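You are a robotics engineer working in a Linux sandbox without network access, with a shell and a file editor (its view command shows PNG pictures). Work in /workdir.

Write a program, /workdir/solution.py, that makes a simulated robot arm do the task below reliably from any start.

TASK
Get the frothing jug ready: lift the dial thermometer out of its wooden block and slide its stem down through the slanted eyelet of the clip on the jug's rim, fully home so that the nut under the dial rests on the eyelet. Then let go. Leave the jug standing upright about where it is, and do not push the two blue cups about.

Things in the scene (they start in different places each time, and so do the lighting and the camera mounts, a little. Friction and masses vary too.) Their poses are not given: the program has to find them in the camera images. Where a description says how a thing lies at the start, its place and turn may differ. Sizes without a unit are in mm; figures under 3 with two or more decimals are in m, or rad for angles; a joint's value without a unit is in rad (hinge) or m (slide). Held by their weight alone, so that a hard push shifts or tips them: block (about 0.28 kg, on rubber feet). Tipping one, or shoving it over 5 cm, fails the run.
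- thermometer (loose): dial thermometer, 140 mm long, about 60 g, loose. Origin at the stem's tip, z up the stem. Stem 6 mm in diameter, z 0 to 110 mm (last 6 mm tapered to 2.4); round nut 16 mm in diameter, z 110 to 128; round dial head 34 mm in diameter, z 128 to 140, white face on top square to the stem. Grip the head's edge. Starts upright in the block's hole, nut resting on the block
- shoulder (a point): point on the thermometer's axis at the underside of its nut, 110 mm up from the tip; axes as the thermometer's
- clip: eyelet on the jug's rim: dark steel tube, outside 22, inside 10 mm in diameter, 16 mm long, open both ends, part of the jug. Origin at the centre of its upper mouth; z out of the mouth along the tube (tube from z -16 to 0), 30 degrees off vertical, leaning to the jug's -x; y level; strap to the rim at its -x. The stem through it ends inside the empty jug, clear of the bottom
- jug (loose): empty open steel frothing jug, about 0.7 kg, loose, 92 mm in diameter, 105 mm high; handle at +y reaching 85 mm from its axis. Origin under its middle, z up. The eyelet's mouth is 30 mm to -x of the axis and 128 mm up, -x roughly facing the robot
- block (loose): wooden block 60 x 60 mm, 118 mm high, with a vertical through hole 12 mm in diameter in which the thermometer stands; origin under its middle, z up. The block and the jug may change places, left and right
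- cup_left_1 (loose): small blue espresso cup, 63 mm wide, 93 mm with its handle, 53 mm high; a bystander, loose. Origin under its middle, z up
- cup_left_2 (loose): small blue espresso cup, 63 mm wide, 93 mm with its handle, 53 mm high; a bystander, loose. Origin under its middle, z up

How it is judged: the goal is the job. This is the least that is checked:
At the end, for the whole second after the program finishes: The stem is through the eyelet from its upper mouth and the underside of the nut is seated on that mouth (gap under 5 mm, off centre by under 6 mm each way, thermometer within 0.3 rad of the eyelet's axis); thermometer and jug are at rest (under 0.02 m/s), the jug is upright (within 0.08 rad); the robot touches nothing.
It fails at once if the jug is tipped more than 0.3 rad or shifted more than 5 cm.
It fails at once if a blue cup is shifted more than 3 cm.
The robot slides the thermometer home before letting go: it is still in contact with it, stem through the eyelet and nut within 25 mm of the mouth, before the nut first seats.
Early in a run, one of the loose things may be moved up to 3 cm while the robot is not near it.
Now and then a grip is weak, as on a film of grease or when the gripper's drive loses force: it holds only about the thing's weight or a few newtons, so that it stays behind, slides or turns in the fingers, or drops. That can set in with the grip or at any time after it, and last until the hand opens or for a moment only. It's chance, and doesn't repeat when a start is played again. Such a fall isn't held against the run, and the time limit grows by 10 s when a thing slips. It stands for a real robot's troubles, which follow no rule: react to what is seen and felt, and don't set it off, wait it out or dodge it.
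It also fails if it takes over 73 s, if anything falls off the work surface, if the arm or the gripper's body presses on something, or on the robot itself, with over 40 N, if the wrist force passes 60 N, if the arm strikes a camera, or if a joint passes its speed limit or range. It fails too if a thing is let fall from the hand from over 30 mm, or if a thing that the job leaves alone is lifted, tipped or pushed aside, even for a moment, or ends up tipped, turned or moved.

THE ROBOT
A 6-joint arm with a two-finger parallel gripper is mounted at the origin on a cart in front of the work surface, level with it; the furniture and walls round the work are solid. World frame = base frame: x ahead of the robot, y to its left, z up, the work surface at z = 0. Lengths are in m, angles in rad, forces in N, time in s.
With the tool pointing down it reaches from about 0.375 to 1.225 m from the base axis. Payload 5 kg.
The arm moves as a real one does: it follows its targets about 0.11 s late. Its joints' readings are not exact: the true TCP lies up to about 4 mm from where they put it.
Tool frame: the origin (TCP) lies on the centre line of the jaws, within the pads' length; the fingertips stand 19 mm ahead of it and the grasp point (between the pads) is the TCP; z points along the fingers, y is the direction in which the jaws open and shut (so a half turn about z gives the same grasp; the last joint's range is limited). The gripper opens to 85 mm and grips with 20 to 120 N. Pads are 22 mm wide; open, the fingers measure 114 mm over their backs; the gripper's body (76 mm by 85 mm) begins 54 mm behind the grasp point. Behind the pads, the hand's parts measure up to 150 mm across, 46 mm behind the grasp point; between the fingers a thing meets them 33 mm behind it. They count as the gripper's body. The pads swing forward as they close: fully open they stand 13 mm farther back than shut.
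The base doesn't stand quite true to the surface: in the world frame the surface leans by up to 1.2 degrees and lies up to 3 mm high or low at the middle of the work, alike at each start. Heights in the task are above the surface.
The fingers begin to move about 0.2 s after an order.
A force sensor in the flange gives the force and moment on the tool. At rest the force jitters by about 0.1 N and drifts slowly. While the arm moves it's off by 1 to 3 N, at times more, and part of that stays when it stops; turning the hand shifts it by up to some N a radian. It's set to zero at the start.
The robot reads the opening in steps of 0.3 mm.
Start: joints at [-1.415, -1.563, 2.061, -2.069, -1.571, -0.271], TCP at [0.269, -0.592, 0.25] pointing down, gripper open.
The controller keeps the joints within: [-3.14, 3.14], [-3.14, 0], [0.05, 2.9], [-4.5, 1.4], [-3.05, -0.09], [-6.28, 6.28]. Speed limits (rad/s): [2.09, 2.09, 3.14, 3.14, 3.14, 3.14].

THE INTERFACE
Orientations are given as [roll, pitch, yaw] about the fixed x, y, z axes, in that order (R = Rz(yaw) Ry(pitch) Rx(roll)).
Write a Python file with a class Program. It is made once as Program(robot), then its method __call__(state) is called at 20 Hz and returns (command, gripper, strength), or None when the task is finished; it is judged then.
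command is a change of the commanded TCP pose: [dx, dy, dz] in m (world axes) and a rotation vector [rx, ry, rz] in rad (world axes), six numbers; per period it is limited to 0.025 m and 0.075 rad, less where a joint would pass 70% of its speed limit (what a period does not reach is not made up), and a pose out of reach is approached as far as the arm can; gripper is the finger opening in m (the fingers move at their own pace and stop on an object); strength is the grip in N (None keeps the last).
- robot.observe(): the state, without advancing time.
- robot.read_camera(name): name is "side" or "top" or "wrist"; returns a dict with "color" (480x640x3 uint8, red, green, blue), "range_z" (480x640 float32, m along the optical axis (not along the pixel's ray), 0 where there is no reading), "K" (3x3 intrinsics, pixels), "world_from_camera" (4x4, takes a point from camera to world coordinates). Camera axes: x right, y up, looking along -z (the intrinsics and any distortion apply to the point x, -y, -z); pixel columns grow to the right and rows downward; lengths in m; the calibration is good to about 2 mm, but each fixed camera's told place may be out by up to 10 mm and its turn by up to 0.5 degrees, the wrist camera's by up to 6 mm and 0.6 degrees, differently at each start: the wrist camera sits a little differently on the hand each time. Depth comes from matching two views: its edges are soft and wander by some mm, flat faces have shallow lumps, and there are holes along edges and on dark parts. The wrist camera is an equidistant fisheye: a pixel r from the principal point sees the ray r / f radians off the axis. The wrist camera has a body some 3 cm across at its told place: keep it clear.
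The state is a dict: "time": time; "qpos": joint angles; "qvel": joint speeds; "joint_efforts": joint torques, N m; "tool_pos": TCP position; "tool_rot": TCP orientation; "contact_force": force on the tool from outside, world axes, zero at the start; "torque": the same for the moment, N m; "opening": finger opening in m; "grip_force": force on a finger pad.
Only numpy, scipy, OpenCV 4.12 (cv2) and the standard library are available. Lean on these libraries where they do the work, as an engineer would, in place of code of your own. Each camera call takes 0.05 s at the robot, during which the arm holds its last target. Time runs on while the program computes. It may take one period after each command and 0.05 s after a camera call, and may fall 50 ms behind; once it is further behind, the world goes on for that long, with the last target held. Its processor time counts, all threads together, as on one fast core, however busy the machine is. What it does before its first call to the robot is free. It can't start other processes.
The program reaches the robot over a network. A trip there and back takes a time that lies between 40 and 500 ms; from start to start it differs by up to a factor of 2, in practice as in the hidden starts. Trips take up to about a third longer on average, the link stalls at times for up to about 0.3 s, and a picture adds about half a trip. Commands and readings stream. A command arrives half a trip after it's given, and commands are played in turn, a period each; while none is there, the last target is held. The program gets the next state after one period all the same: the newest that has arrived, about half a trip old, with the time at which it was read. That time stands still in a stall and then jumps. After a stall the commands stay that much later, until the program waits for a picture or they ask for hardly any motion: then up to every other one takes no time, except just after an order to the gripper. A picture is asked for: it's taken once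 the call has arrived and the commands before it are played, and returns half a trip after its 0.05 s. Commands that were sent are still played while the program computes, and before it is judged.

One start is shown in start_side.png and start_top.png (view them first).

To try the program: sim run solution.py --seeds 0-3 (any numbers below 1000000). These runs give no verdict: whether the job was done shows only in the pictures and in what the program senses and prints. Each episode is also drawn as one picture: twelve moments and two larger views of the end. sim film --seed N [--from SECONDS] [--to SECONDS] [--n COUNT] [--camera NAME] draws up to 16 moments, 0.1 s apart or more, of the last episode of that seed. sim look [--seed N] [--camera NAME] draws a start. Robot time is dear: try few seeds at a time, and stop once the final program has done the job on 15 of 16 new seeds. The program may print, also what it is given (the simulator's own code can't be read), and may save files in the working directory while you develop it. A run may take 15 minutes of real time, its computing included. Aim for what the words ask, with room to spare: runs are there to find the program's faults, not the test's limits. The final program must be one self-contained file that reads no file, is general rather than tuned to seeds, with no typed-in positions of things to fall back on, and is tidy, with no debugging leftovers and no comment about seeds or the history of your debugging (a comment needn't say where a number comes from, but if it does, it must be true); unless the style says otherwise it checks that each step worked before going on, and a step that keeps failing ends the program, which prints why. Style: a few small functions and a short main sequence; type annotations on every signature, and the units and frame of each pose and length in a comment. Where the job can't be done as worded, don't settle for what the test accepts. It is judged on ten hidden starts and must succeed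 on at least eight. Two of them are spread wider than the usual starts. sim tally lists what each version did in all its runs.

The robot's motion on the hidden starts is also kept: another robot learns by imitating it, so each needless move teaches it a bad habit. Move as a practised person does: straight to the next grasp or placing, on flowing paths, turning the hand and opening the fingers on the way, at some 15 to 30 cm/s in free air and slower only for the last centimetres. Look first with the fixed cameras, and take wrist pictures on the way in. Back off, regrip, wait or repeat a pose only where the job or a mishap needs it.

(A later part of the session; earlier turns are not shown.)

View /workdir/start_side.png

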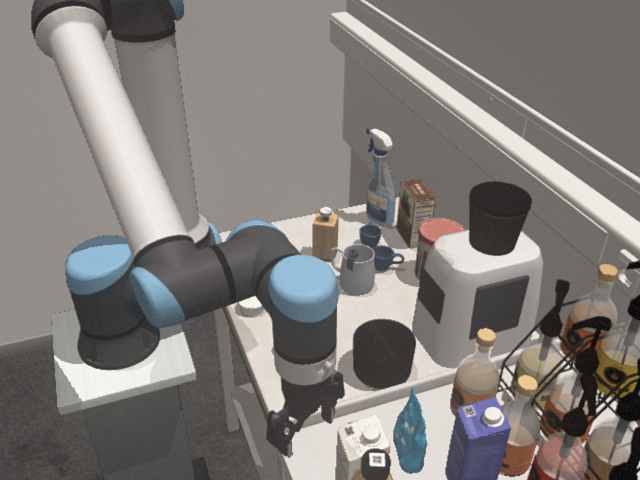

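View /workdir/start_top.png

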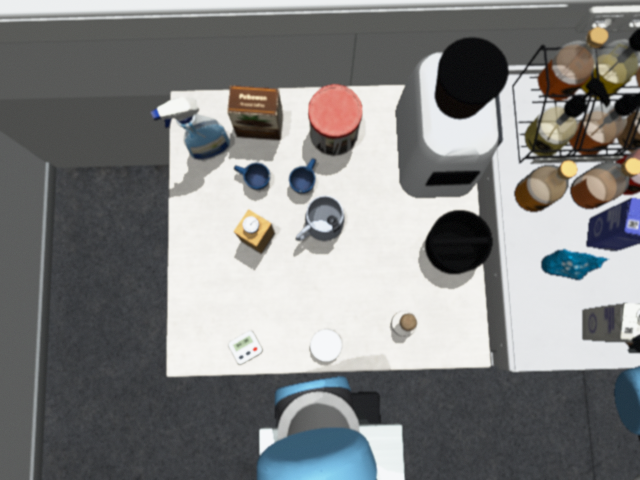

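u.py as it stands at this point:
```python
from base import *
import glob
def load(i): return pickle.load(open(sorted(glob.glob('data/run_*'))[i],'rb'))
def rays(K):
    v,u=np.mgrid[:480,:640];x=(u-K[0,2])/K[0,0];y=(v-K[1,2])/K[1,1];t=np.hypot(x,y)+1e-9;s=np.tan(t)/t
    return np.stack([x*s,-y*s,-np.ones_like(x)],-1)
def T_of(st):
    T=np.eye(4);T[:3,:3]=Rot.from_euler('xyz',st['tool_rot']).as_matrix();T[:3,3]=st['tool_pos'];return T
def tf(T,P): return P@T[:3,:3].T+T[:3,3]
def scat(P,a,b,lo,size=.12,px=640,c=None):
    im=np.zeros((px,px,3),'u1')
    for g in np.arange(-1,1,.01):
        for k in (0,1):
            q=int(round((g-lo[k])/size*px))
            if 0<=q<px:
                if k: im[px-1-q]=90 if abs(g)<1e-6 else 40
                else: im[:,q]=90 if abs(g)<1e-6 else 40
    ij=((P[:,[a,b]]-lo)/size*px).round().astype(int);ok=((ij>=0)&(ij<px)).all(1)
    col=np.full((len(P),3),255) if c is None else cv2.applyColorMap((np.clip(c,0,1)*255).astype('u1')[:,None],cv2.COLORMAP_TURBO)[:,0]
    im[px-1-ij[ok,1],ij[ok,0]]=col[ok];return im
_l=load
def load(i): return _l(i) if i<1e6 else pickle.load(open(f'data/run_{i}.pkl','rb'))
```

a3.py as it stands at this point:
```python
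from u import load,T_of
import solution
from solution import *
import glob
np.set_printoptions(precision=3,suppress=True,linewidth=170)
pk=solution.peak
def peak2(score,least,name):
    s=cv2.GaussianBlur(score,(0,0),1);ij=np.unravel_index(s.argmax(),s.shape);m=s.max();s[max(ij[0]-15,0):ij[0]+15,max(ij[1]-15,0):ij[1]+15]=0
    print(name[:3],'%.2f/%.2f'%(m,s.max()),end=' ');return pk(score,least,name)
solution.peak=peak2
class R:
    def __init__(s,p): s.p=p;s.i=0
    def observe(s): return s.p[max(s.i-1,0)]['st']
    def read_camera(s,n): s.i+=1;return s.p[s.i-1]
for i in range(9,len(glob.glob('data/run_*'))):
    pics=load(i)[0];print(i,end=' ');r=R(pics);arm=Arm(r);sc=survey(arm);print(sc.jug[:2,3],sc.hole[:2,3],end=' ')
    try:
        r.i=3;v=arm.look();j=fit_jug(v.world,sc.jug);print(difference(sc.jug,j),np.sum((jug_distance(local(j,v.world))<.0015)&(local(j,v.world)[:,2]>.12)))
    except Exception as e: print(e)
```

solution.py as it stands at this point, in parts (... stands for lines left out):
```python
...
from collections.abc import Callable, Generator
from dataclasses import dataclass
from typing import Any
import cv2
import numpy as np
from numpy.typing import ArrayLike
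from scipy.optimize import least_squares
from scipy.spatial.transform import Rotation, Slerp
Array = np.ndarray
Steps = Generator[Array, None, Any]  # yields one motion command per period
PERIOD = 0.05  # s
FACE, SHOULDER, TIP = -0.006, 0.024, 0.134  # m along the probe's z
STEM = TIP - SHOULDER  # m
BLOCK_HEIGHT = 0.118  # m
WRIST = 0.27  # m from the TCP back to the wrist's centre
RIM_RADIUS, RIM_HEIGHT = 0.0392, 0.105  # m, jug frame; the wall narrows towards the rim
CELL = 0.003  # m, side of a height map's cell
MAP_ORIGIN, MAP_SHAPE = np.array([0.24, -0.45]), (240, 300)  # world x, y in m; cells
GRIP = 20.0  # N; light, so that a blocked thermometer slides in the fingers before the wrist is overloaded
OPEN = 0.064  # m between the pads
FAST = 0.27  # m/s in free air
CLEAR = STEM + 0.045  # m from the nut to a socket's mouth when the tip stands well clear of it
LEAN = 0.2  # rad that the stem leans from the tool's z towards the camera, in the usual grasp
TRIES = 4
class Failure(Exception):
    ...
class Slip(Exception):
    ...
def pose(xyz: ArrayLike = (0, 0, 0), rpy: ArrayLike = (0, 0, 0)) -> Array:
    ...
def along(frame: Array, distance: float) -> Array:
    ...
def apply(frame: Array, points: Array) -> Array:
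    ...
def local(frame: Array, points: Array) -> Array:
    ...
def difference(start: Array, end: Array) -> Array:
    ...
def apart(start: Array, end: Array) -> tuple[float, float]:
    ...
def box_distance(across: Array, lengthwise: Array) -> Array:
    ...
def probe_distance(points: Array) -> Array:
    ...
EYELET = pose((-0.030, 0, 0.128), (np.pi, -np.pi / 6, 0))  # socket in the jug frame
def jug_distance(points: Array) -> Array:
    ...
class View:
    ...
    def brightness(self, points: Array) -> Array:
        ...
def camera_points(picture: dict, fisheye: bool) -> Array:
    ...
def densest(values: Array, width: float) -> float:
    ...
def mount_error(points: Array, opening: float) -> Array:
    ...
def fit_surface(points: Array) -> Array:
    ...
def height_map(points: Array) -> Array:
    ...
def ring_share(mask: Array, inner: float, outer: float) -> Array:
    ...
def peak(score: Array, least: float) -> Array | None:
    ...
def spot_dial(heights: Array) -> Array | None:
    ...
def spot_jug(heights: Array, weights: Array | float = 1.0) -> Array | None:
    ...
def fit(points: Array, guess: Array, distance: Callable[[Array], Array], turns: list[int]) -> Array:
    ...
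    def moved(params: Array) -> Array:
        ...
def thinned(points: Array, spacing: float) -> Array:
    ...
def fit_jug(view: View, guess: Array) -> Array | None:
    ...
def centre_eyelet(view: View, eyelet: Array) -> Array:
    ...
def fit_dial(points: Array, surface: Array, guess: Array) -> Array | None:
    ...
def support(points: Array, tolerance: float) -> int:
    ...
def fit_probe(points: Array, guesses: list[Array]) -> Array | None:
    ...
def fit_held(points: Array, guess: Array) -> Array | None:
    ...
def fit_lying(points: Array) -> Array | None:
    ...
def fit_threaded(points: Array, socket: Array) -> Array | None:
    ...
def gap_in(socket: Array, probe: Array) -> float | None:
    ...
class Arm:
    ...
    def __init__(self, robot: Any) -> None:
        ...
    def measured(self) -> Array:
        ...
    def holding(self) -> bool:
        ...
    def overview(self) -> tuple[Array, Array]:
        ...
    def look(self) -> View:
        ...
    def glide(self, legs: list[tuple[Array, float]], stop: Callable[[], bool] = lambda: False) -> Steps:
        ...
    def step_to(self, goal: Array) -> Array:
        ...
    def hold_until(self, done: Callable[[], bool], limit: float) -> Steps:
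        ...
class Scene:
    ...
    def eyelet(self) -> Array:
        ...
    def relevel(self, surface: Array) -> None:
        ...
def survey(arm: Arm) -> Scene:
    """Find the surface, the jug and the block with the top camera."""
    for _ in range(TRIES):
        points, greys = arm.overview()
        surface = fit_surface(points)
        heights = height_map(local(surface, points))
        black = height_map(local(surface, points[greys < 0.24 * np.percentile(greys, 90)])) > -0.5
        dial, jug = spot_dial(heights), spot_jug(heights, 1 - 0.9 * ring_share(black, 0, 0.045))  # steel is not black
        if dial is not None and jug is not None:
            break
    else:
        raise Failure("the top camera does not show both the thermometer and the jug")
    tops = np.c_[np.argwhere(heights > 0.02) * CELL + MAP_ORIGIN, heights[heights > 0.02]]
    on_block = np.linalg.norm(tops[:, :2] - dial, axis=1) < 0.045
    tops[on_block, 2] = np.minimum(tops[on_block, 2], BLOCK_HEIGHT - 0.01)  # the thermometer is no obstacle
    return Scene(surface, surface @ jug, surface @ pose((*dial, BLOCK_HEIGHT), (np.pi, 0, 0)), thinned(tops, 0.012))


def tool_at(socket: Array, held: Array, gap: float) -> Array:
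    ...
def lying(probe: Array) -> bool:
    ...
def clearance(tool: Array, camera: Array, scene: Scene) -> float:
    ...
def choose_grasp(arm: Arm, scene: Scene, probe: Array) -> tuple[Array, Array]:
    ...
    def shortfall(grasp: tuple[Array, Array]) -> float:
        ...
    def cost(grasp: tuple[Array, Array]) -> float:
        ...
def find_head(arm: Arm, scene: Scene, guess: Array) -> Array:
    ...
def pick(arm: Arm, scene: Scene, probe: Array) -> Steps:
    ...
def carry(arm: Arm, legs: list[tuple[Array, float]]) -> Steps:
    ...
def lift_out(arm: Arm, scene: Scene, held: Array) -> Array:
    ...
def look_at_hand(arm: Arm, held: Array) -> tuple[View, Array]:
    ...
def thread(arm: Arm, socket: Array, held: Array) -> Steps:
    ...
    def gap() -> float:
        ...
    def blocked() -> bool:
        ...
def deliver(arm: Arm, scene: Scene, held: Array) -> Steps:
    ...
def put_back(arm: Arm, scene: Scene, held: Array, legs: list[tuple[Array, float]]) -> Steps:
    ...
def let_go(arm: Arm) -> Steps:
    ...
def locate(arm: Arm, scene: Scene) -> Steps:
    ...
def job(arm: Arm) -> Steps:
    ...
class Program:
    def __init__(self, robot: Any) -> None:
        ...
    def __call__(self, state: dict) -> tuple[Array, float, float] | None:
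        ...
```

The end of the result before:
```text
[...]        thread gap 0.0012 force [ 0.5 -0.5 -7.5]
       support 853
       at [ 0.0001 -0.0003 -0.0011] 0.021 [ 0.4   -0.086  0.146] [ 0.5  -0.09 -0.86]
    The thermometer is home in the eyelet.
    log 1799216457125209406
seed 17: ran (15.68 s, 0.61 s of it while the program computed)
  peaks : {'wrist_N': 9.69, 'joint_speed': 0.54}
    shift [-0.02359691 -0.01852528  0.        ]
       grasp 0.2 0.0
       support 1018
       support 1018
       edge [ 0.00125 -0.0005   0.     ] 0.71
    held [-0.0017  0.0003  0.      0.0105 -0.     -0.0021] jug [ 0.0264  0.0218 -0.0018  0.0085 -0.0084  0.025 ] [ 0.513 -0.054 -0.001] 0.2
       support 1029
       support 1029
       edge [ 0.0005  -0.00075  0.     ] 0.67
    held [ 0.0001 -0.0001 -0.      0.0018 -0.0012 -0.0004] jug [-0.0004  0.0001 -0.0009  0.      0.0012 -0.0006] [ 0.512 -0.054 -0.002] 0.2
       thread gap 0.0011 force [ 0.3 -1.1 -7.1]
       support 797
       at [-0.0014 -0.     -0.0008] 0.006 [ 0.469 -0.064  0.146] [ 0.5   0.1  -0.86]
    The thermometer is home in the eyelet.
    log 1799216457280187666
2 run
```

```bash
cd /workdir; sim tally; cat > a6.py <<'E'
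exec(open('a3.py').read().split('for i in range(9')[0].replace('solution.peak=peak2',''))
import io,contextlib
for i in range(9,len(glob.glob('data/run_*'))):
    pics,log=load(i);r=R(pics);arm=Arm(r);sc=survey(arm)
    c=[clearance(t,arm.mount[:3,3],sc) for st,t in log[::2]]
    print(i,'%.3f'%min(c),int(np.argmin(c))*2,end=' | ')
pics,log=load(-1);r=R(pics);arm=Arm(r);sc=survey(arm);print()
for b in [(.68,-.1),(.66,-.12),(.62,-.19),(.72,.25),(.74,0),(.38,-.2),(.38,.3),(.38,0)]:
    r=R(pics);arm=Arm(r);sc=survey(arm);sc.hole=sc.surface@pose((*b,.118),(np.pi,0,0));g=pick(arm,sc,along(sc.hole,-SHOULDER));c=[]
    try:
        for _ in g: c.append(clearance(arm.target,arm.mount[:3,3],sc))
    except Exception as e: print(b,np.min(c or [9]).round(3),e)
pics,log=load(1799216399496594461)
t=np.array([s['time'] for s,_ in log]);p=np.array([s['tool_pos'] for s,_ in log]);v=np.linalg.norm(np.diff(p,axis=0),axis=1)/np.maximum(np.diff(t),1e-3)
pics,log=load(1799215519576291084)
t=np.array([s['time'] for s,_ in log]);p=np.array([s['tool_pos'] for s,_ in log]);T=np.arange(0,t[-1],.2);q=np.array([np.interp(T,t,p[:,k]) for k in range(3)]).T;print((np.linalg.norm(np.diff(q,axis=0),axis=1)/.2*100).round(0))
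pics,log=load(30);r=R(pics);arm=Arm(r);sc=survey(arm)
for l in (.9,1.05,1.2,1.35): print(l,clearance(tool_at(sc.eyelet,pose((0,0,.008),(0,l,0)),0),arm.mount[:3,3],sc))
E
python3 a6.py
```

```text
versions 1-10: 31 runs
version 11, dev.py: 1 runs, on seeds 23; peak wrist force 2 N, highest fall 129 mm, largest shift of a thing to be left alone 1 mm
version 12, dev.py: 1 runs, on seeds 22; peak wrist force 2 N, highest fall 130 mm, largest shift of a thing to be left alone 0 mm
version 13, dev.py: 1 runs, on seeds 25; peak wrist force 64 N, highest fall 624 mm, largest shift of a thing to be left alone 1 mm
version 14, dev.py: 1 runs, on seeds 26; peak wrist force 65 N, highest fall 1057 mm, largest shift of a thing to be left alone 1 mm
version 15, dev.py: 1 runs, on seeds 23; peak wrist force 10 N, highest fall 118 mm, largest shift of a thing to be left alone 3 mm
version 16, dev.py: 1 runs, on seeds 6; peak wrist force 12 N, highest fall 431 mm, largest shift of a thing to be left alone 1 mm
version 17, dev.py: 1 runs, on seeds 2; peak wrist force 52 N, highest fall 17 mm, largest shift of a thing to be left alone 5 mm
version 18, dev.py: 1 runs, on seeds 7; peak wrist force 12 N, highest fall 1 mm, largest shift of a thing to be left alone 1 mm
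version 19, dev.py: 1 runs, on seeds 2; peak wrist force 8 N, highest fall 18 mm, largest shift of a thing to be left alone 1 mm
version 20, dev.py: 1 runs, on seeds 23; peak wrist force 2 N, highest fall 110 mm, largest shift of a thing to be left alone 0 mm
version 21, dev.py: 1 runs, on seeds 30; peak wrist force 10 N, highest fall 0 mm, largest shift of a thing to be left alone 1 mm
version 22, dev.py: 2 runs, on seeds 15,17; peak wrist force 10 N, highest fall 0 mm, largest shift of a thing to be left alone 1 mm
The program as it stands hasn't run.
9 -0.017 14 | 10 -0.056 152 | 11 -0.064 16 | 12 0.021 90 | 13 -0.064 14 | 14 -0.038 16 | 15 -0.012 14 | 16 -0.036 14 | 17 -0.050 162 | 18 -0.004 14 | 19 0.016 66 | 20 -0.007 14 | 21 -0.002 12 | 22 0.030 90 | 23 -0.010 16 | 24 -0.014 14 | 25 -0.041 14 | 26 -0.057 14 | 27 -0.015 14 | 28 -0.064 14 | 29 0.000 70 | 30 -0.064 14 | 31 -0.015 14 | 32 -0.065 16 | 33 -0.064 16 | 34 -0.038 16 | 35 -0.064 16 | 36 -0.064 14 | 37 -0.067 16 | 38 -0.057 160 | 39 0.013 148 | 
   grasp 0.2 0.0
(0.68, -0.1) 0.008 the thermometer is not where it was seen
   grasp 0.2 0.0
(0.66, -0.12) 0.0 the thermometer is not where it was seen
   grasp 0.2 0.0
(0.62, -0.19) 0.014 the thermometer is not where it was seen
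   grasp 0.2 0.0
(0.72, 0.25) 0.006 the thermometer is not where it was seen
   grasp 0.2 0.0
(0.74, 0) 0.023 the thermometer is not where it was seen
   grasp 0.2 0.0
(0.38, -0.2) 0.102 the thermometer is not where it was seen
   grasp 0.2 0.0
(0.38, 0.3) 0.043 the thermometer is not where it was seen
   grasp 0.2 0.0
(0.38, 0) 0.091 the thermometer is not where it was seen
[ 0.  0.  0.  0.  0.  0.  8. 23. 27. 27. 27. 27. 27. 27. 26. 19.  7.  6.  0.  2.  9. 10.  7.  2.  0.  0.  0.  1. 10. 19. 20. 19. 17. 26. 27. 27. 27. 27. 27. 18.  6.  6.
  2.  0.  5.  9.  5.  4.  7. 11. 11. 11.  9.  3.  1.  0.  0.  0.  0.  0.  0.  1. 10.]
0.9 0.04730785363116312
1.05 0.03869368741077808
1.2 0.014002488837547025
1.35 -0.016435544220253007
```

```bash
cd /workdir; cat > a7.py <<'E'
exec(open('a3.py').read().split('for i in range(9')[0].replace('solution.peak=peak2',''))
from u import scat
O=[]
for i in range(9,40):
    pics,log=load(i);r=R(pics);arm=Arm(r);O.append(survey(arm).obstacles)
O=np.vstack(O);O=O[O[:,2]>.13];O=O[np.argsort(O[:,2])]
print(O[(O[:,0]<.42)&(O[:,2]>.17)][::25].T)
cv2.imwrite('m.png',np.hstack([scat(O,1,0,[-.5,.1],1.,900,c=O[:,2]/.8)[:,::-1],scat(O,0,2,[.1,0],1.,900)]))
E
python3 a7.py
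```

View /workdir/m.png

```text
[[ 0.249  0.255  0.252  0.258  0.273  0.24   0.24   0.255  0.264  0.24   0.252  0.249  0.255  0.249  0.258  0.24   0.249  0.24   0.273  0.243  0.243  0.249  0.243
   0.249  0.276  0.24   0.249  0.24   0.261  0.249  0.246  0.249  0.267  0.267  0.243  0.24   0.264  0.273  0.249  0.261  0.255  0.258  0.252  0.246  0.258  0.252
   0.258  0.255  0.258  0.249  0.252  0.258  0.252  0.249  0.252  0.255  0.252  0.243  0.252  0.258  0.258  0.249  0.243  0.243  0.255  0.249  0.249  0.258  0.261
   0.258  0.246  0.252  0.243  0.252  0.249  0.252  0.24   0.24   0.246  0.267  0.24   0.24   0.264  0.273  0.255  0.252  0.243  0.258  0.285  0.273  0.249  0.267
   0.285  0.276  0.282  0.252  0.291  0.273  0.294  0.273  0.294  0.258  0.273  0.264  0.285  0.24   0.249  0.255  0.243  0.258  0.249  0.249  0.243  0.246  0.246
   0.258  0.24   0.252  0.249  0.246  0.24   0.255  0.243  0.258  0.246  0.24   0.243  0.24   0.252  0.249  0.243  0.246  0.246  0.255  0.243  0.243  0.243  0.24
   0.24   0.24   0.246  0.24   0.24   0.24   0.246  0.24   0.24   0.24   0.249  0.249  0.252  0.246  0.24   0.24   0.24   0.24   0.24   0.24 ]
 [-0.036 -0.039  0.114 -0.018 -0.006  0.108  0.096 -0.024 -0.021 -0.03  -0.027 -0.018 -0.027  0.096 -0.015  0.096  0.105 -0.027 -0.006  0.099  0.087 -0.015 -0.015
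   0.114  0.006 -0.024 -0.009  0.093  0.009  0.102  0.081  0.087  0.009 -0.003 -0.015  0.09   0.054  0.024  0.078 -0.003 -0.003 -0.003  0.045  0.036  0.006  0.069
   0.093  0.006 -0.003  0.045  0.036  0.006  0.078 -0.012  0.057  0.039 -0.003  0.066  0.018  0.018  0.066  0.066  0.069  0.054  0.057  0.057  0.057  0.036  0.033
   0.057  0.06   0.021  0.045  0.072  0.036  0.03  -0.426 -0.429 -0.432 -0.441 -0.432 -0.423 -0.414 -0.438 -0.423 -0.42  -0.423 -0.429 -0.42  -0.42  -0.426 -0.423
  -0.444 -0.42  -0.438 -0.411 -0.45  -0.42  -0.429 -0.42  -0.426 -0.411 -0.426 -0.411 -0.414 -0.408 -0.423  0.054  0.072  0.036  0.027  0.045  0.066 -0.015 -0.015
   0.021  0.03   0.057  0.072  0.078  0.087  0.009 -0.015  0.009  0.024  0.045  0.072 -0.012  0.042 -0.012  0.03   0.018  0.027 -0.009  0.018  0.039  0.063  0.006
  -0.009  0.045 -0.003  0.087  0.087  0.033  0.003  0.045 -0.012 -0.009  0.003  0.018  0.006  0.063  0.066  0.018  0.006  0.018  0.018  0.045]
 [ 0.171  0.175  0.181  0.185  0.189  0.192  0.195  0.198  0.2    0.204  0.205  0.207  0.209  0.211  0.212  0.214  0.216  0.217  0.218  0.219  0.22   0.221  0.222
   0.223  0.224  0.225  0.227  0.228  0.229  0.23   0.231  0.232  0.233  0.233  0.234  0.234  0.235  0.236  0.237  0.238  0.239  0.24   0.241  0.242  0.243  0.243
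   0.244  0.244  0.245  0.245  0.246  0.246  0.247  0.247  0.248  0.249  0.25   0.251  0.252  0.253  0.254  0.255  0.256  0.256  0.257  0.257  0.258  0.259  0.259
   0.261  0.263  0.264  0.266  0.269  0.272  0.281  0.443  0.453  0.461  0.466  0.47   0.473  0.477  0.48   0.483  0.485  0.488  0.489  0.491  0.495  0.499  0.501
   0.504  0.512  0.519  0.524  0.527  0.531  0.533  0.535  0.539  0.543  0.546  0.552  0.558  0.564  0.57   0.756  0.762  0.767  0.769  0.772  0.773  0.775  0.778
   0.781  0.783  0.784  0.785  0.787  0.79   0.793  0.794  0.795  0.796  0.797  0.798  0.799  0.801  0.804  0.805  0.806  0.807  0.808  0.809  0.809  0.81   0.812
   0.814  0.816  0.817  0.818  0.819  0.82   0.822  0.822  0.823  0.825  0.827  0.83   0.831  0.832  0.834  0.835  0.837  0.841  0.843  0.846]]
```

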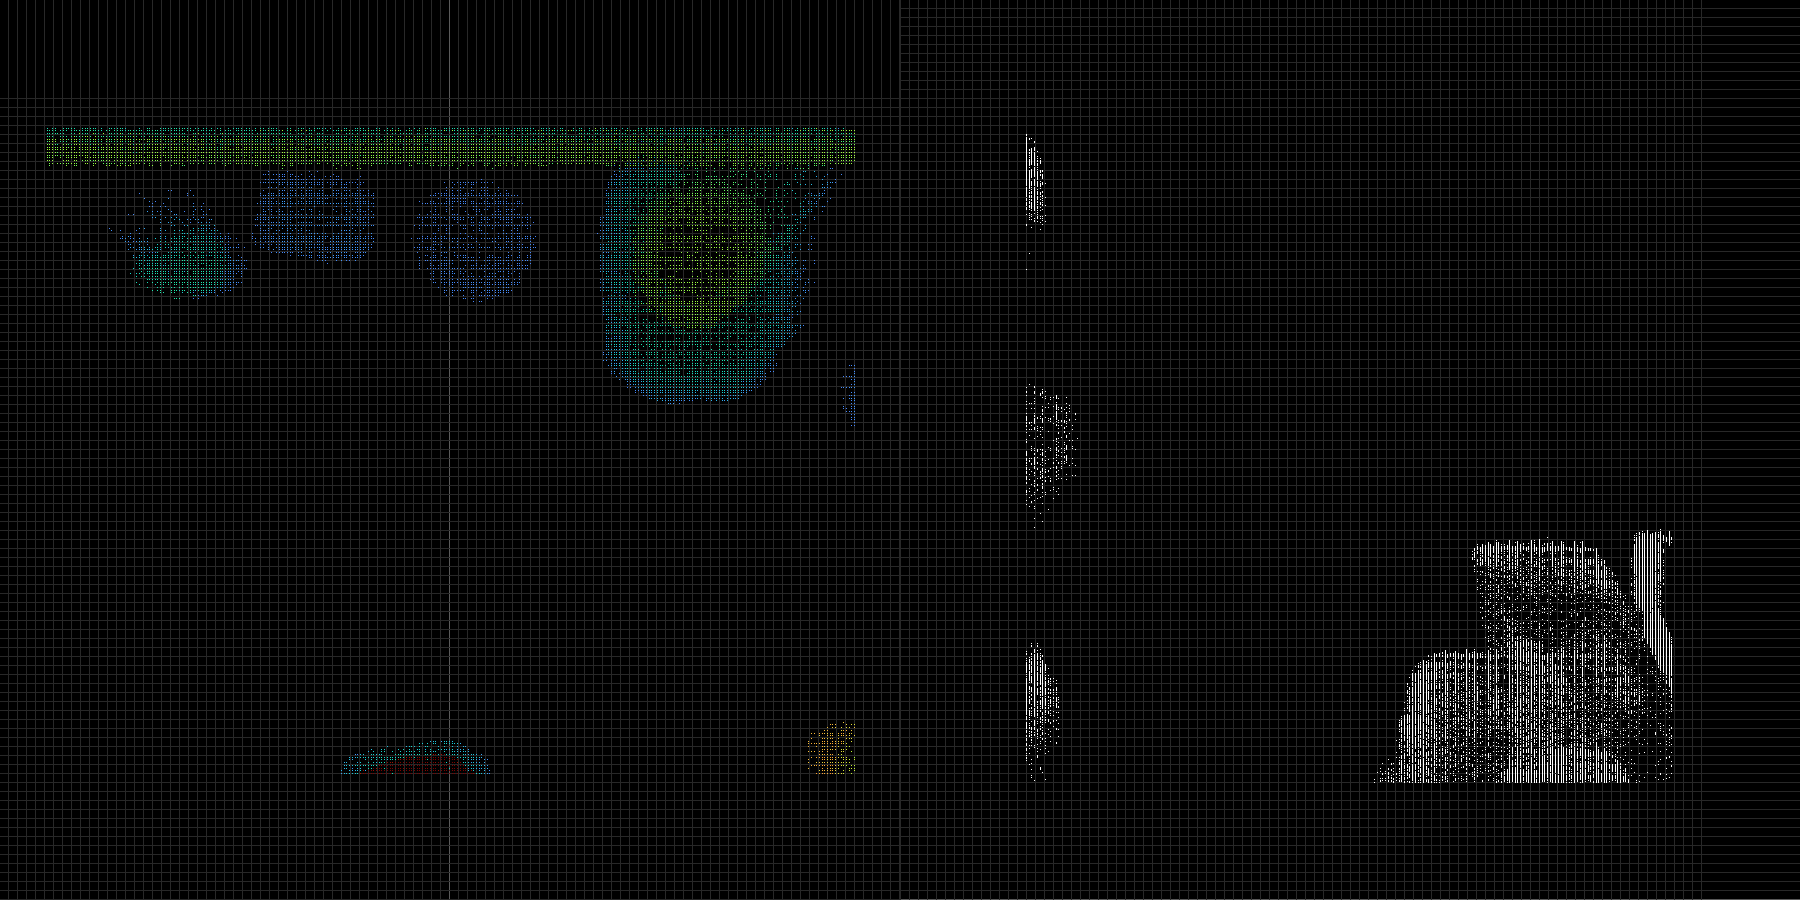

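```bash
cd /workdir; python3 - <<'E'
import re
s=open('solution.py').read()
a="    on_block = np.linalg"
s=s.replace(a,"    tops = tops[(tops[:, 0] > 0.33) | (tops[:, 2] < 0.13)]  # what is tall and so near the base is the arm itself\n"+a)
open('solution_dbg.py','w').write(s)
s='\n'.join(l for l in s.split('\n') if not re.search(r'print\("(   |held)',l))
open('solution.py','w').write(s)
E
python3 a6.py | head -1; cat solution.py; awk 'length>120' solution.py
```

```text
9 0.028 68 | 10 0.032 92 | 11 0.020 94 | 12 0.021 90 | 13 0.028 94 | 14 0.024 66 | 15 0.024 76 | 16 0.024 96 | 17 0.028 96 | 18 0.012 74 | 19 0.016 66 | 20 0.025 92 | 21 0.017 68 | 22 0.030 90 | 23 0.033 68 | 24 0.023 66 | 25 0.014 64 | 26 0.011 84 | 27 0.016 78 | 28 0.026 94 | 29 0.000 70 | 30 0.026 94 | 31 0.017 78 | 32 0.013 282 | 33 0.019 94 | 34 0.024 66 | 35 0.019 94 | 36 0.026 94 | 37 0.033 248 | 38 0.027 96 | 39 0.031 90 | 
"""Take the dial thermometer from its block and slide it home in the jug's eyelet.

Lengths are in m, angles in rad, forces in N. A pose is a 4x4 matrix. Frames:
  world   the robot's base; tool: as the robot defines it, with the wrist camera on its +x side
  probe   the thermometer: origin in the middle of its head, z towards the tip
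  socket  the eyelet or the block's hole: origin in the mouth, z into the bore
  jug     origin under its middle, z up, handle at +y
"""
from collections.abc import Callable, Generator
from dataclasses import dataclass
from typing import Any

import cv2
import numpy as np
from numpy.typing import ArrayLike
from scipy.optimize import least_squares
from scipy.spatial.transform import Rotation, Slerp

Array = np.ndarray
Steps = Generator[Array, None, Any]  # yields one motion command per period

PERIOD = 0.05  # s
FACE, SHOULDER, TIP = -0.006, 0.024, 0.134  # m along the probe's z
STEM = TIP - SHOULDER  # m
BLOCK_HEIGHT = 0.118  # m
WRIST = 0.27  # m from the TCP back to the wrist's centre
RIM_RADIUS, RIM_HEIGHT = 0.0392, 0.105  # m, jug frame; the wall narrows towards the rim
CELL = 0.003  # m, side of a height map's cell
MAP_ORIGIN, MAP_SHAPE = np.array([0.24, -0.45]), (240, 300)  # world x, y in m; cells
GRIP = 20.0  # N; light, so that a blocked thermometer slides in the fingers before the wrist is overloaded
OPEN = 0.064  # m between the pads
FAST = 0.27  # m/s in free air
CLEAR = STEM + 0.045  # m from the nut to a socket's mouth when the tip stands well clear of it
LEAN = 0.2  # rad that the stem leans from the tool's z towards the camera, in the usual grasp
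TRIES = 4


class Failure(Exception):
    """The job cannot go on."""


class Slip(Exception):
    """The thermometer is not in the hand, or not to stay there: it has to be gripped anew."""


# ---------------------------------------------------------------- geometry

def pose(xyz: ArrayLike = (0, 0, 0), rpy: ArrayLike = (0, 0, 0)) -> Array:
    """Pose from a position (m) and roll, pitch, yaw (rad), both in the parent frame."""
    out = np.eye(4)
    out[:3, :3], out[:3, 3] = Rotation.from_euler("xyz", rpy).as_matrix(), xyz
    return out


def along(frame: Array, distance: float) -> Array:
    """The frame moved by a distance (m) along its own z."""
    return frame @ pose((0, 0, distance))


def apply(frame: Array, points: Array) -> Array:
    """Points (m) given in the frame, expressed in its parent."""
    return points @ frame[:3, :3].T + frame[:3, 3]


def local(frame: Array, points: Array) -> Array:
    """Points (m) given in the frame's parent, expressed in the frame."""
    return (points - frame[:3, 3]) @ frame[:3, :3]


def difference(start: Array, end: Array) -> Array:
    """Shift (m) and rotation vector (rad) from one pose to another, in their parent's axes."""
    return np.r_[end[:3, 3] - start[:3, 3], Rotation.from_matrix(end[:3, :3] @ start[:3, :3].T).as_rotvec()]


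def apart(start: Array, end: Array) -> tuple[float, float]:
    """Distance (m) and angle (rad) between two poses."""
    step = difference(start, end)
    return float(np.linalg.norm(step[:3])), float(np.linalg.norm(step[3:]))


def box_distance(across: Array, lengthwise: Array) -> Array:
    """Signed distance (m) from a rectangle, given how far (m) a point is beyond each pair of sides."""
    return np.hypot(np.maximum(across, 0), np.maximum(lengthwise, 0)) + np.minimum(np.maximum(across, lengthwise), 0)


def probe_distance(points: Array) -> Array:
    """Signed distance (m) of probe-frame points from the thermometer's head, nut and stem."""
    r, z = np.hypot(points[:, 0], points[:, 1]), points[:, 2]
    parts = ((0.017, FACE, -FACE), (0.008, -FACE, SHOULDER), (0.003, SHOULDER, TIP))
    return np.min([box_distance(r - radius, np.maximum(z0 - z, z - z1)) for radius, z0, z1 in parts], axis=0)


EYELET = pose((-0.030, 0, 0.128), (np.pi, -np.pi / 6, 0))  # socket in the jug frame


def jug_distance(points: Array) -> Array:
    """Distance (m) of jug-frame points from the upper wall, the eyelet and the handle's top."""
    x, y, z = points.T
    wall = np.hypot(np.hypot(x, y) - RIM_RADIUS - 0.03 * (RIM_HEIGHT - z), np.maximum(z - RIM_HEIGHT, 0))
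    handle = np.linalg.norm([x, np.maximum(0.045 - y, 0), np.maximum(z - RIM_HEIGHT, 0)], axis=0)
    u, v, w = local(EYELET, points).T
    tube = box_distance(abs(np.hypot(u, v) - 0.008) - 0.003, abs(w - 0.008) - 0.008)
    strap = np.linalg.norm(np.maximum(abs(points - (-0.042, 0, 0.11)) - (0.003, 0.009, 0.011), 0), axis=1)
    return np.min([np.maximum(wall - 0.0012, 0), handle, abs(tube), strap], axis=0)


# ---------------------------------------------------------------- perception

@dataclass
class View:
    """A wrist picture."""
    picture: dict
    camera: Array  # pose in the world
    world: Array  # depth as world points, m
    tool: Array  # the same points in the tool frame, m

    def brightness(self, points: Array) -> Array:
        """Grey level at which a 2-D array of world points (m) is seen."""
        x, y, z = np.moveaxis(local(self.camera, points), -1, 0)
        k, radius = self.picture["K"], np.hypot(x, y)
        scale = k[0, 0] * np.arctan2(radius, -z) / radius
        grey = self.picture["color"].mean(axis=2, dtype=np.float32)
        return cv2.remap(grey, np.float32(k[0, 2] + scale * x), np.float32(k[1, 2] - scale * y), cv2.INTER_LINEAR)


def camera_points(picture: dict, fisheye: bool) -> Array:
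    """Depth as camera-frame points (m); for the fisheye, without the smear along edges."""
    depth, k = picture["range_z"], picture["K"]
    keep = depth > 0
    if fisheye:
        spread = cv2.morphologyEx(cv2.medianBlur(depth, 3), cv2.MORPH_GRADIENT, np.ones((3, 3)))
        keep &= (spread < 10 * depth / k[0, 0]) & (depth < 0.7)
    rows, cols = np.nonzero(keep)
    x, y = (cols - k[0, 2]) / k[0, 0], (k[1, 2] - rows) / k[1, 1]
    angle = np.hypot(x, y) + 1e-9
    stretch = np.tan(angle) / angle if fisheye else 1.0
    return np.c_[x * stretch, y * stretch, -np.ones_like(x)] * depth[keep, None]


def densest(values: Array, width: float) -> float:
    """Mean of the fullest window of the given width among the values."""
    if len(values) < 20:
        raise Failure("too few depth readings on a surface that should be in view")
    ordered = np.sort(values)
    counts = np.searchsorted(ordered, ordered + width) - np.arange(len(ordered))
    first = counts.argmax()
    return float(ordered[first:first + counts[first]].mean())


def mount_error(points: Array, opening: float) -> Array:
    """How far (m, tool frame) the fully open pads appear from where they are, in tool-frame points."""
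    points = points[(abs(points[:, 0]) < 0.025) & (abs(points[:, 2] + 0.005) < 0.025)
                    & (abs(abs(points[:, 1]) - opening / 2) < 0.02)]
    middle = abs(points[:, 2] + 0.014) < 0.01
    y = densest(points[middle & (points[:, 1] < 0), 1], 0.0015) + opening / 2  # a pad's inner face
    on_pad = abs(abs(points[:, 1] - y) - opening / 2 - 0.003) < 0.003
    side = densest(points[middle & on_pad, 0], 0.0015)
    # Seen at a slant, the last 6 mm of the pads' sides are lost, so that they seem to end at the TCP.
    z = np.percentile(points[on_pad & (abs(points[:, 0] - side) < 0.0012), 2], 98)
    return np.array([side - 0.011, y, z])


def fit_surface(points: Array) -> Array:
    """Pose of the work surface (world, z its normal, origin over the base) from world points."""
    points = points[(points[:, 0] > MAP_ORIGIN[0]) & (abs(points[:, 1]) < -MAP_ORIGIN[1])][::7]
    design, plane = np.c_[points[:, :2], np.ones(len(points))], np.zeros(3)
    for tolerance in (0.03, 0.012, 0.006):
        near = abs(points[:, 2] - design @ plane) < tolerance
        plane = np.linalg.lstsq(design[near], points[near, 2], rcond=None)[0]
    return pose((0, 0, plane[2]), (plane[1], -plane[0], 0))


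def height_map(points: Array) -> Array:
    """Greatest height (m) in each cell, -1 where nothing is seen, from surface-frame points."""
    cells = np.rint((points[:, :2] - MAP_ORIGIN) / CELL).astype(int)
    inside = ((cells >= 0) & (cells < MAP_SHAPE)).all(axis=1)
    heights = np.full(MAP_SHAPE, -1.0)
    np.maximum.at(heights, tuple(cells[inside].T), points[inside, 2])
    return heights


def ring_share(mask: Array, inner: float, outer: float) -> Array:
    """For each cell, the share of set cells in a ring round it (radii in m)."""
    r = np.hypot(*np.mgrid[-25:26, -25:26]) * CELL
    kernel = ((r >= inner) & (r <= outer)).astype(np.float32)
    return cv2.filter2D(mask.astype(np.float32), -1, kernel / kernel.sum())


def peak(score: Array, least: float) -> Array | None:
    """Surface-frame x, y (m) of a score map's best cell, if it scores at least so much."""
    score = cv2.GaussianBlur(score, (0, 0), 1)
    return MAP_ORIGIN + CELL * np.array(np.unravel_index(score.argmax(), MAP_SHAPE)) if score.max() >= least else None


def spot_dial(heights: Array) -> Array | None:
    """Surface-frame x, y (m) of the dial that stands above the block."""
    return peak(ring_share(abs(heights - 0.148) < 0.016, 0, 0.014)
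                * ring_share(abs(heights - BLOCK_HEIGHT) < 0.016, 0.022, 0.028)
                * (1 - ring_share(heights > 0.07, 0.046, 0.06)) ** 3, 0.1)


def spot_jug(heights: Array, weights: Array | float = 1.0) -> Array | None:
    """Rough jug pose in the surface frame: a hollow, free-standing ring, turned as its handle and clip say.

    The weights, from 0 to 1, tell how likely each cell of the height map is to be its middle.
    """
    tall = heights > 0.06
    wall = cv2.dilate(((heights > 0.035) & (heights < 0.14)).astype(np.uint8), np.ones((3, 3)))
    wall = np.maximum(wall, 0.7 * (heights < -0.5))  # the thin rim may leave holes in the depth
    hollow = (1 - ring_share(tall, 0, 0.018)) ** 2 * (1 - ring_share(heights > 0.145, 0, 0.05)) ** 8
    alone = (1 - ring_share(tall, 0.056, 0.075)) ** 10 * ring_share(abs(heights) < 0.02, 0.056, 0.075)
    centre = peak(ring_share(wall, 0.037, 0.043) ** 3 * hollow * alone * weights, 0.03)
    if centre is None:
        return None
    x, y = (np.argwhere(heights > 0.04) * CELL + MAP_ORIGIN - centre).T
    r, z = np.hypot(x, y), heights[heights > 0.04]
    handle, clip = (abs(r - 0.068) < 0.016) & (z < 0.12), (abs(r - 0.034) < 0.016) & (z > 0.11)
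    yaws = np.arange(-1.5, 1.5, 0.02)
    for_handle = np.exp(-((yaws[:, None] - np.arctan2(-x, y)[handle]) / 0.15) ** 2).sum(axis=1)
    for_clip = np.exp(-((yaws[:, None] - np.arctan2(-y, -x)[clip]) / 0.3) ** 2).sum(axis=1)
    return pose((*centre, 0), (0, 0, yaws[np.argmax((3 + for_handle) * (1 + for_clip))]))


def fit(points: Array, guess: Array, distance: Callable[[Array], Array], turns: list[int]) -> Array:
    """Refine a pose so that points in its parent frame lie on a shape, turning it about the listed axes."""
    def moved(params: Array) -> Array:
        rpy = np.zeros(3)
        rpy[turns] = params[3:] * 10
        return pose(params[:3], rpy)

    for gate in (0.012, 0.005, 0.003):  # m
        near = local(guess, points)
        near = near[abs(distance(near)) < gate]
        if len(near) < 30:
            break
        result = least_squares(lambda p: np.r_[distance(local(moved(p), near)), 0.1 * p], np.zeros(3 + len(turns)),
                               loss="soft_l1", f_scale=gate / 5, x_scale=0.001, ftol=1e-3, max_nfev=12)
        guess = guess @ moved(result.x)
    return guess


def thinned(points: Array, spacing: float) -> Array:
    """One of the points for each cube of the given side (m)."""
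    return points[np.unique(np.rint(points / spacing) @ [1e8, 1e4, 1], return_index=True)[1]]


def fit_jug(view: View, guess: Array) -> Array | None:
    """World pose of the jug in a wrist picture; it may have been moved a few cm from the guess (world)."""
    surface = fit_surface(view.world)
    points = view.world[np.linalg.norm(view.world[:, :2] - guess[:2, 3], axis=1) < 0.13]
    level = local(surface, points)
    jug = spot_jug(height_map(level[level[:, 2] < 0.14]))
    if jug is None:
        return None
    jug = fit(points[abs(level[:, 2] - 0.11) < 0.03], surface @ jug, jug_distance, [2])
    near = local(jug, points)
    if np.sum((jug_distance(near) < 0.0015) & (near[:, 2] > 0.12)) < 60:  # points on the eyelet
        return None
    return centre_eyelet(view, jug @ EYELET) @ np.linalg.inv(EYELET)


def centre_eyelet(view: View, eyelet: Array) -> Array:
    """Shift the eyelet's world pose across its axis, by up to 3 mm, onto its outline in the colour picture."""
    angles = np.linspace(-2.0, 2.0, 41)  # round the tube, leaving out the strap
    radial = np.c_[np.cos(angles), np.sin(angles), np.zeros_like(angles)]
    facing = radial @ local(eyelet, view.camera[:3, 3]) > 0
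    outside = 0.011 * radial + np.outer(facing, (0, 0, 0.016))
    outline, normals = np.r_[outside, 0.005 * radial[facing]], np.r_[radial, -radial[facing]]
    shifts = np.mgrid[-12:13, -12:13, 0:1].reshape(3, -1).T * 0.00025
    steel, beyond = (view.brightness(apply(eyelet, shifts[:, None] + outline + side * normals))
                     for side in (-0.0006, 0.0006))
    contrast = np.tanh(3 * np.log((beyond + 5) / (steel + 5))).mean(axis=1)
    best = np.argmax(contrast - 25 * np.linalg.norm(shifts, axis=1))
    return eyelet @ pose(shifts[best]) if contrast[best] > 0.25 else eyelet


def fit_dial(points: Array, surface: Array, guess: Array) -> Array | None:
    """World pose of the probe standing in the block, from world points; its guess (world) is good to 4 cm."""
    near = local(surface, points[np.linalg.norm(points[:, :2] - guess[:2, 3], axis=1) < 0.065])
    near = near[abs(near[:, 2] - (BLOCK_HEIGHT + SHOULDER - FACE)) < 0.01]
    if len(near) < 400:
        return None
    level = densest(near[:, 2], 0.003)
    face = near[abs(near[:, 2] - level) < 0.002, :2]
    face = face[np.linalg.norm(face - np.median(face, axis=0), axis=1) < 0.021]
    centre, radius = cv2.minEnclosingCircle((face * 1000).astype(np.float32))  # mm
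    if abs(radius - 17) > 3:
        return None
    return surface @ pose((*np.divide(centre, 1000), level + FACE), (np.pi, 0, np.arctan2(guess[1, 0], guess[0, 0])))


def support(points: Array, tolerance: float) -> int:
    """How many probe-frame points lie on the thermometer (tolerance in m), less those that crowd or pierce it."""
    distance = abs(probe_distance(points))
    under_head = (abs(points[:, 2] + FACE) < 0.003) & (np.hypot(points[:, 0], points[:, 1]) < 0.014)  # out of sight
    return int(2 * np.sum((distance < tolerance) & ~under_head) - np.sum(distance < tolerance + 0.004))
< truncated lines 298-393 >
...ys

    def look(self) -> View:
        """Take a wrist picture."""
        picture = self.robot.read_camera("wrist")
        self.state = self.robot.observe()
        if apart(self.target, self.measured())[0] > 0.005 and abs(self.state["qvel"]).max() < 0.05:
            self.target = self.measured()  # the controller dropped part of the last move
        camera = picture["world_from_camera"] @ np.linalg.inv(self.told_mount) @ self.mount
        points = camera_points(picture, True)
        return View(picture, camera, apply(camera, points), apply(self.mount, points))

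    def glide(self, legs: list[tuple[Array, float]], stop: Callable[[], bool] = lambda: False) -> Steps:
        """Flow through (world tool pose, m/s) legs with rounded corners; False if stopped on the way."""
        poses, times = np.array([self.target] + [goal for goal, _ in legs]), [0.0]
        for start, (goal, speed) in zip(poses, legs):
            distance, angle = apart(start, goal)
            times.append(times[-1] + max(distance / speed, angle / 0.9, PERIOD))
        window = np.hanning(11)[1:-1]
        margin = len(window) - 1
        clock = np.clip(np.arange(1 - margin, np.ceil(times[-1] / PERIOD) + margin + 1) * PERIOD, 0, times[-1])
        places = np.array([np.interp(clock, times, poses[:, axis, 3]) for axis in range(3)]).T
        turns = Slerp(times, Rotation.from_matrix(poses[:, :3, :3]))(clock)
        for i in range(len(clock) - margin):
            if stop():
                return False
            goal = pose(np.average(places[i:i + len(window)], axis=0, weights=window))
            goal[:3, :3] = turns[i:i + len(window)].mean(window).as_matrix()
            yield self.step_to(goal)
        return True

    def step_to(self, goal: Array) -> Array:
        """The command that makes a nearby world pose the target."""
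        command, self.target = difference(self.target, goal), goal
        return command

    def hold_until(self, done: Callable[[], bool], limit: float) -> Steps:
        """Stand still until done, for at most limit seconds; whether it came true."""
        for _ in range(round(limit / PERIOD)):
            if done():
                return True
            yield np.zeros(6)
        return done()


# ---------------------------------------------------------------- the job

@dataclass
class Scene:
    """What is known of the things; poses in the world, m."""
    surface: Array
    jug: Array
    hole: Array  # the block's socket
    obstacles: Array  # tops of whatever stands on the surface, in the surface's frame

    @property
    def eyelet(self) -> Array:
        """The jug's socket."""
        return self.jug @ EYELET

    def relevel(self, surface: Array) -> None:
        """Set the jug on a better measured surface (world pose)."""
        self.jug, self.surface = surface @ np.linalg.inv(self.surface) @ self.jug, surface


def survey(arm: Arm) -> Scene:
    """Find the surface, the jug and the block with the top camera."""
    for _ in range(TRIES):
        points, greys = arm.overview()
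        surface = fit_surface(points)
        heights = height_map(local(surface, points))
        black = height_map(local(surface, points[greys < 0.24 * np.percentile(greys, 90)])) > -0.5
        dial, jug = spot_dial(heights), spot_jug(heights, 1 - 0.9 * ring_share(black, 0, 0.045))  # steel is not black
        if dial is not None and jug is not None:
            break
    else:
        raise Failure("the top camera does not show both the thermometer and the jug")
    tops = np.c_[np.argwhere(heights > 0.02) * CELL + MAP_ORIGIN, heights[heights > 0.02]]
    tops = tops[(tops[:, 0] > 0.33) | (tops[:, 2] < 0.13)]  # what is tall and so near the base is the arm itself
    on_block = np.linalg.norm(tops[:, :2] - dial, axis=1) < 0.045
    tops[on_block, 2] = np.minimum(tops[on_block, 2], BLOCK_HEIGHT - 0.01)  # the thermometer is no obstacle
    return Scene(surface, surface @ jug, surface @ pose((*dial, BLOCK_HEIGHT), (np.pi, 0, 0)), thinned(tops, 0.012))


def tool_at(socket: Array, held: Array, gap: float) -> Array:
    """World tool pose that puts the held probe (tool frame) on a socket's axis, its nut gap (m) short of home."""
    return along(socket, -SHOULDER - gap) @ np.linalg.inv(held)


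def lying(probe: Array) -> bool:
    """Whether the probe (world pose) is nearer to level than it can be in a socket."""
    return probe[2, 2] > -0.4


def clearance(tool: Array, camera: Array, scene: Scene) -> float:
    """Least room (m) round the open hand at a world pose; camera is its place (m) in the tool frame."""
    balls = np.array([  # tool frame centre and radius, m
        (0, 0.039, 0, 0.012), (0, -0.039, 0, 0.012), (0, 0.05, -0.05, 0.032), (0, -0.05, -0.05, 0.032),  # fingers
        (*camera, 0.03), (0, 0, -0.1, 0.055), (0, 0, -0.19, 0.06), (0, 0, -WRIST, 0.1)])
    centres = local(scene.surface, apply(tool, balls[:, :3]))
    offsets = centres[:, None] - scene.obstacles
    offsets[..., 2] = np.maximum(offsets[..., 2], 0)  # things are solid below their tops
    room = np.minimum(np.linalg.norm(offsets, axis=2).min(axis=1), centres[:, 2])
    return float((room - balls[:, 3]).min())


def choose_grasp(arm: Arm, scene: Scene, probe: Array) -> tuple[Array, Array]:
    """The grasp that has room, turns the hand little and keeps the eyelet in easy reach.

    Returns the probe's world pose, spun about its axis to suit, and its pose in the tool frame.
    """
    def shortfall(grasp: tuple[Array, Array]) -> float:
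        """By how much (m) the hand lacks room, or the wrist its distance from the base."""
        tool = grasp[0] @ np.linalg.inv(grasp[1])
        entry, home = (tool_at(scene.eyelet, grasp[1], gap) for gap in (CLEAR, 0.0))
        wrist_at_grasp, wrist_at_entry = (np.linalg.norm(along(frame, -WRIST)[:2, 3]) for frame in (tool, entry))
        room = min(clearance(frame, arm.mount[:3, 3], scene) for frame in (tool, home))
        return max(0.005 - room, 0) + max(0.35 - wrist_at_grasp, 0) / 3 + max(0.28 - wrist_at_entry, 0) / 8

    def cost(grasp: tuple[Array, Array]) -> float:
        tool, home = grasp[0] @ np.linalg.inv(grasp[1]), tool_at(scene.eyelet, grasp[1], 0.0)
        return apart(arm.target, tool)[1] + 1.5 * apart(tool, home)[1] + 2 * grasp[1][0, 2] + 300 * shortfall(grasp)

    if not lying(probe):
        spins = np.arange(-np.pi, np.pi, 0.2)
        holds = [pose((0, 0, 0.002), (0, lean, 0)) for lean in (LEAN, 0.35, 0.5)]
    else:  # from above with the jaws level, and less deep for the fingertips' sake
        spins = [0.0]
        holds = [pose((0, 0, 0.008), (0, lean, 0)) for lean in np.arange(0.9, 1.7, 0.15)]
    best = min(((probe @ pose(rpy=(0, 0, spin)), held) for spin in spins for held in holds), key=cost)
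    if shortfall(best) > 0.018:
        raise Failure("the hand cannot get round the thermometer where it is")
    return best


def find_head(arm: Arm, scene: Scene, guess: Array) -> Array:
    """World pose of the probe from a close wrist picture, spun about its axis as the guess (world) is."""
    points = arm.look().world
    if lying(guess):
        probe = fit_lying(points)
    elif gap_in(scene.hole, guess) is None:
        probe = fit_probe(points, [guess])
    else:
        scene.relevel(fit_surface(points))
        probe = fit_dial(points, scene.surface, guess)
        if probe is not None:
            scene.hole = along(probe, SHOULDER)
    if probe is None or apart(guess, probe)[0] > 0.06 or apart(guess, probe)[1] > 0.3:
        raise Slip("the thermometer is not where it was seen")
    return probe


def pick(arm: Arm, scene: Scene, probe: Array) -> Steps:
    """Grip the head of the probe (rough world pose). Returns its pose in the tool frame."""
    probe, held = choose_grasp(arm, scene, probe)
    tool = probe @ np.linalg.inv(held)
    hover = pose((0, 0, 0.055)) @ tool
    above = pose(0.15 * (arm.target - tool)[:3, 3]) @ tool
    above[2, 3] = min(max(arm.target[2, 3], 0.2), 0.26)
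    arm.opening = OPEN
    yield from arm.glide([(above, FAST), (hover, FAST)] if apart(arm.target, hover)[0] > 0.1 else [(hover, FAST)])
    probe = find_head(arm, scene, probe)
    tool = probe @ np.linalg.inv(held)
    yield from arm.glide([(pose((0, 0, 0.028)) @ tool, 0.15), (tool, 0.08)])
    arm.opening = 0.0
    if not (yield from arm.hold_until(lambda: arm.holding() and arm.state["grip_force"] > GRIP / 2, 1.8)):
        raise Slip("the fingers have no firm hold")
    return held


def carry(arm: Arm, legs: list[tuple[Array, float]]) -> Steps:
    """Glide through (world tool pose, m/s) legs for as long as the thermometer is in the hand."""
    if not (yield from arm.glide(legs, lambda: not arm.holding())):
        raise Slip("the thermometer slipped out of the fingers")


def lift_out(arm: Arm, scene: Scene, held: Array) -> Array:
    """World tool pose that draws the held probe (tool frame) out along its stem, or a lying one straight up."""
    probe = arm.target @ held
    if lying(probe):
        return pose((0, 0, 0.25 - probe[2, 3])) @ arm.target
    return along(probe, (gap_in(scene.eyelet, probe) or 0.0) - CLEAR) @ np.linalg.inv(held)


def look_at_hand(arm: Arm, held: Array) -> tuple[View, Array]:
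    """A wrist picture, and the probe's pose in the tool frame measured in it."""
    view = arm.look()
    held = fit_held(view.tool, held)
    if held is None or not arm.holding():
        raise Slip("the thermometer is gone from the fingers")
    return view, held


def thread(arm: Arm, socket: Array, held: Array) -> Steps:
    """Slide the held probe (tool frame) into a socket (world) until the nut bears; False if it sticks earlier."""
    def gap() -> float:
        return -local(socket, along(arm.measured() @ held, SHOULDER)[:3, 3])[2]

    def blocked() -> bool:
        return (rest - arm.state["contact_force"]) @ socket[:3, 2] > (3.0 if gap() < 0.004 else 7.0)

    if apart(arm.target, tool_at(socket, held, CLEAR))[1] > 0.3:
        yield from carry(arm, [(tool_at(socket, held, CLEAR), 0.15)])
    rest = arm.state["contact_force"]
    stages = [(STEM + 0.012, 0.12), (STEM - 0.006, 0.035), (0.008, 0.11), (0.003, 0.025), (-0.003, 0.004)]  # m, m/s
    yield from arm.glide([(tool_at(socket, held, at), speed) for at, speed in stages],
                         lambda: blocked() or not arm.holding())
    if not arm.holding() and gap() > 0.015:
        raise Slip("the thermometer slipped on the way in")
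    yield arm.step_to(arm.measured())  # takes back what was pushed while the reading was under way
    return gap() < 0.015


def deliver(arm: Arm, scene: Scene, held: Array) -> Steps:
    """Bring the gripped probe (tool frame) to the eyelet, measure both in one picture, and slide it home."""
    legs, gap = [(lift_out(arm, scene, held), 0.2)], CLEAR
    for _ in range(TRIES):
        # A thermometer taken off the surface leans too far for the camera to see the jug beyond its tip.
        viewing = held if held[0, 2] < 0.6 else pose(rpy=(0, LEAN, 0))
        yield from carry(arm, legs + [(tool_at(scene.eyelet, viewing, gap), FAST)])
        expected, legs = held, []
        view, held = look_at_hand(arm, held)
        swing, jug = apart(expected, held)[1], fit_jug(view, scene.jug)
        if swing > 0.25:
            break
        if jug is None:
            gap = CLEAR + 0.04  # for a wider view
            continue
        shift, turn = apart(scene.jug, jug)
        scene.jug, gap = jug, CLEAR
        if swing > 0.08 or shift > 0.025 or turn > 0.3:
            continue  # too far out to trust one picture: line up and measure again
        if (yield from thread(arm, scene.eyelet, held)):
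            return
        print("The stem stuck; drawing it back.")
        legs = [(tool_at(scene.eyelet, held, CLEAR), 0.1)]
    yield from put_back(arm, scene, held, legs)
    raise Slip("the thermometer swung in the fingers or would not go in")


def put_back(arm: Arm, scene: Scene, held: Array, legs: list[tuple[Array, float]]) -> Steps:
    """After the given legs, stand the held probe (tool frame) in the block, where the fingers can safely open."""
    for _ in range(TRIES if held[0, 2] < 0.6 else 0):
        yield from carry(arm, legs + [(tool_at(scene.hole, held, CLEAR), FAST)])
        expected, held, legs = held, look_at_hand(arm, held)[1], []
        if apart(expected, held)[1] < 0.08 and (yield from thread(arm, scene.hole, held)):
            return
    raise Failure("the thermometer goes neither into the eyelet nor back into the block")


def let_go(arm: Arm) -> Steps:
    """Open the fingers and, if they are down among the things, draw the hand back."""
    arm.opening = OPEN
    if not (yield from arm.hold_until(lambda: arm.state["opening"] > 0.038, 2.0)):
        raise Failure("the fingers do not open")
    if arm.target[2, 3] < 0.19:
        yield from arm.glide([(along(arm.target, -0.06), 0.18)])


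def locate(arm: Arm, scene: Scene) -> Steps:
    """World pose of the free thermometer: looked for from here, and then from higher up."""
    here = arm.target[1, 3]
    # Tool poses, world: a dropped thermometer topples towards the robot, where the fingers would hide it.
    lookouts = [pose((x, y, 0.3), (np.pi, tilt, 0)) for x, tilt in ((0.42, 0.1), (0.52, -0.3)) for y in (here, -here)]
    for lookout in [None] + lookouts:
        if lookout is not None:
            yield from arm.glide([(lookout, FAST)])
        points = arm.look().world
        for socket in (scene.eyelet, scene.hole):
            probe = fit_threaded(points, socket)
            if probe is not None:
                return probe
        probe = fit_lying(points)
        if probe is not None:
            return probe
    raise Failure("cannot find the thermometer again")


def job(arm: Arm) -> Steps:
    """The main sequence."""
    scene = survey(arm)
    probe = along(scene.hole, -SHOULDER)
    for _ in range(TRIES):
        try:
            held = yield from pick(arm, scene, probe)
            yield from deliver(arm, scene, held)
            slid_home = True
        except Slip as reason:
            print(f"Starting over: {reason}.")
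            slid_home = False
        yield from let_go(arm)
        probe = yield from locate(arm, scene)
        gap = gap_in(scene.eyelet, probe)
        if slid_home and gap is not None and gap < 0.004:
            print("The thermometer is home in the eyelet.")
            return
    raise Failure(f"the thermometer is not home after {TRIES} tries")


class Program:
    def __init__(self, robot: Any) -> None:
        self.arm = Arm(robot)
        self.steps = job(self.arm)

    def __call__(self, state: dict) -> tuple[Array, float, float] | None:
        self.arm.state = state
        try:
            command = next(self.steps, None)
        except Failure as reason:
            print(f"Stopped: {reason}")
            return None
        return None if command is None else (command, self.arm.opening, GRIP)
```

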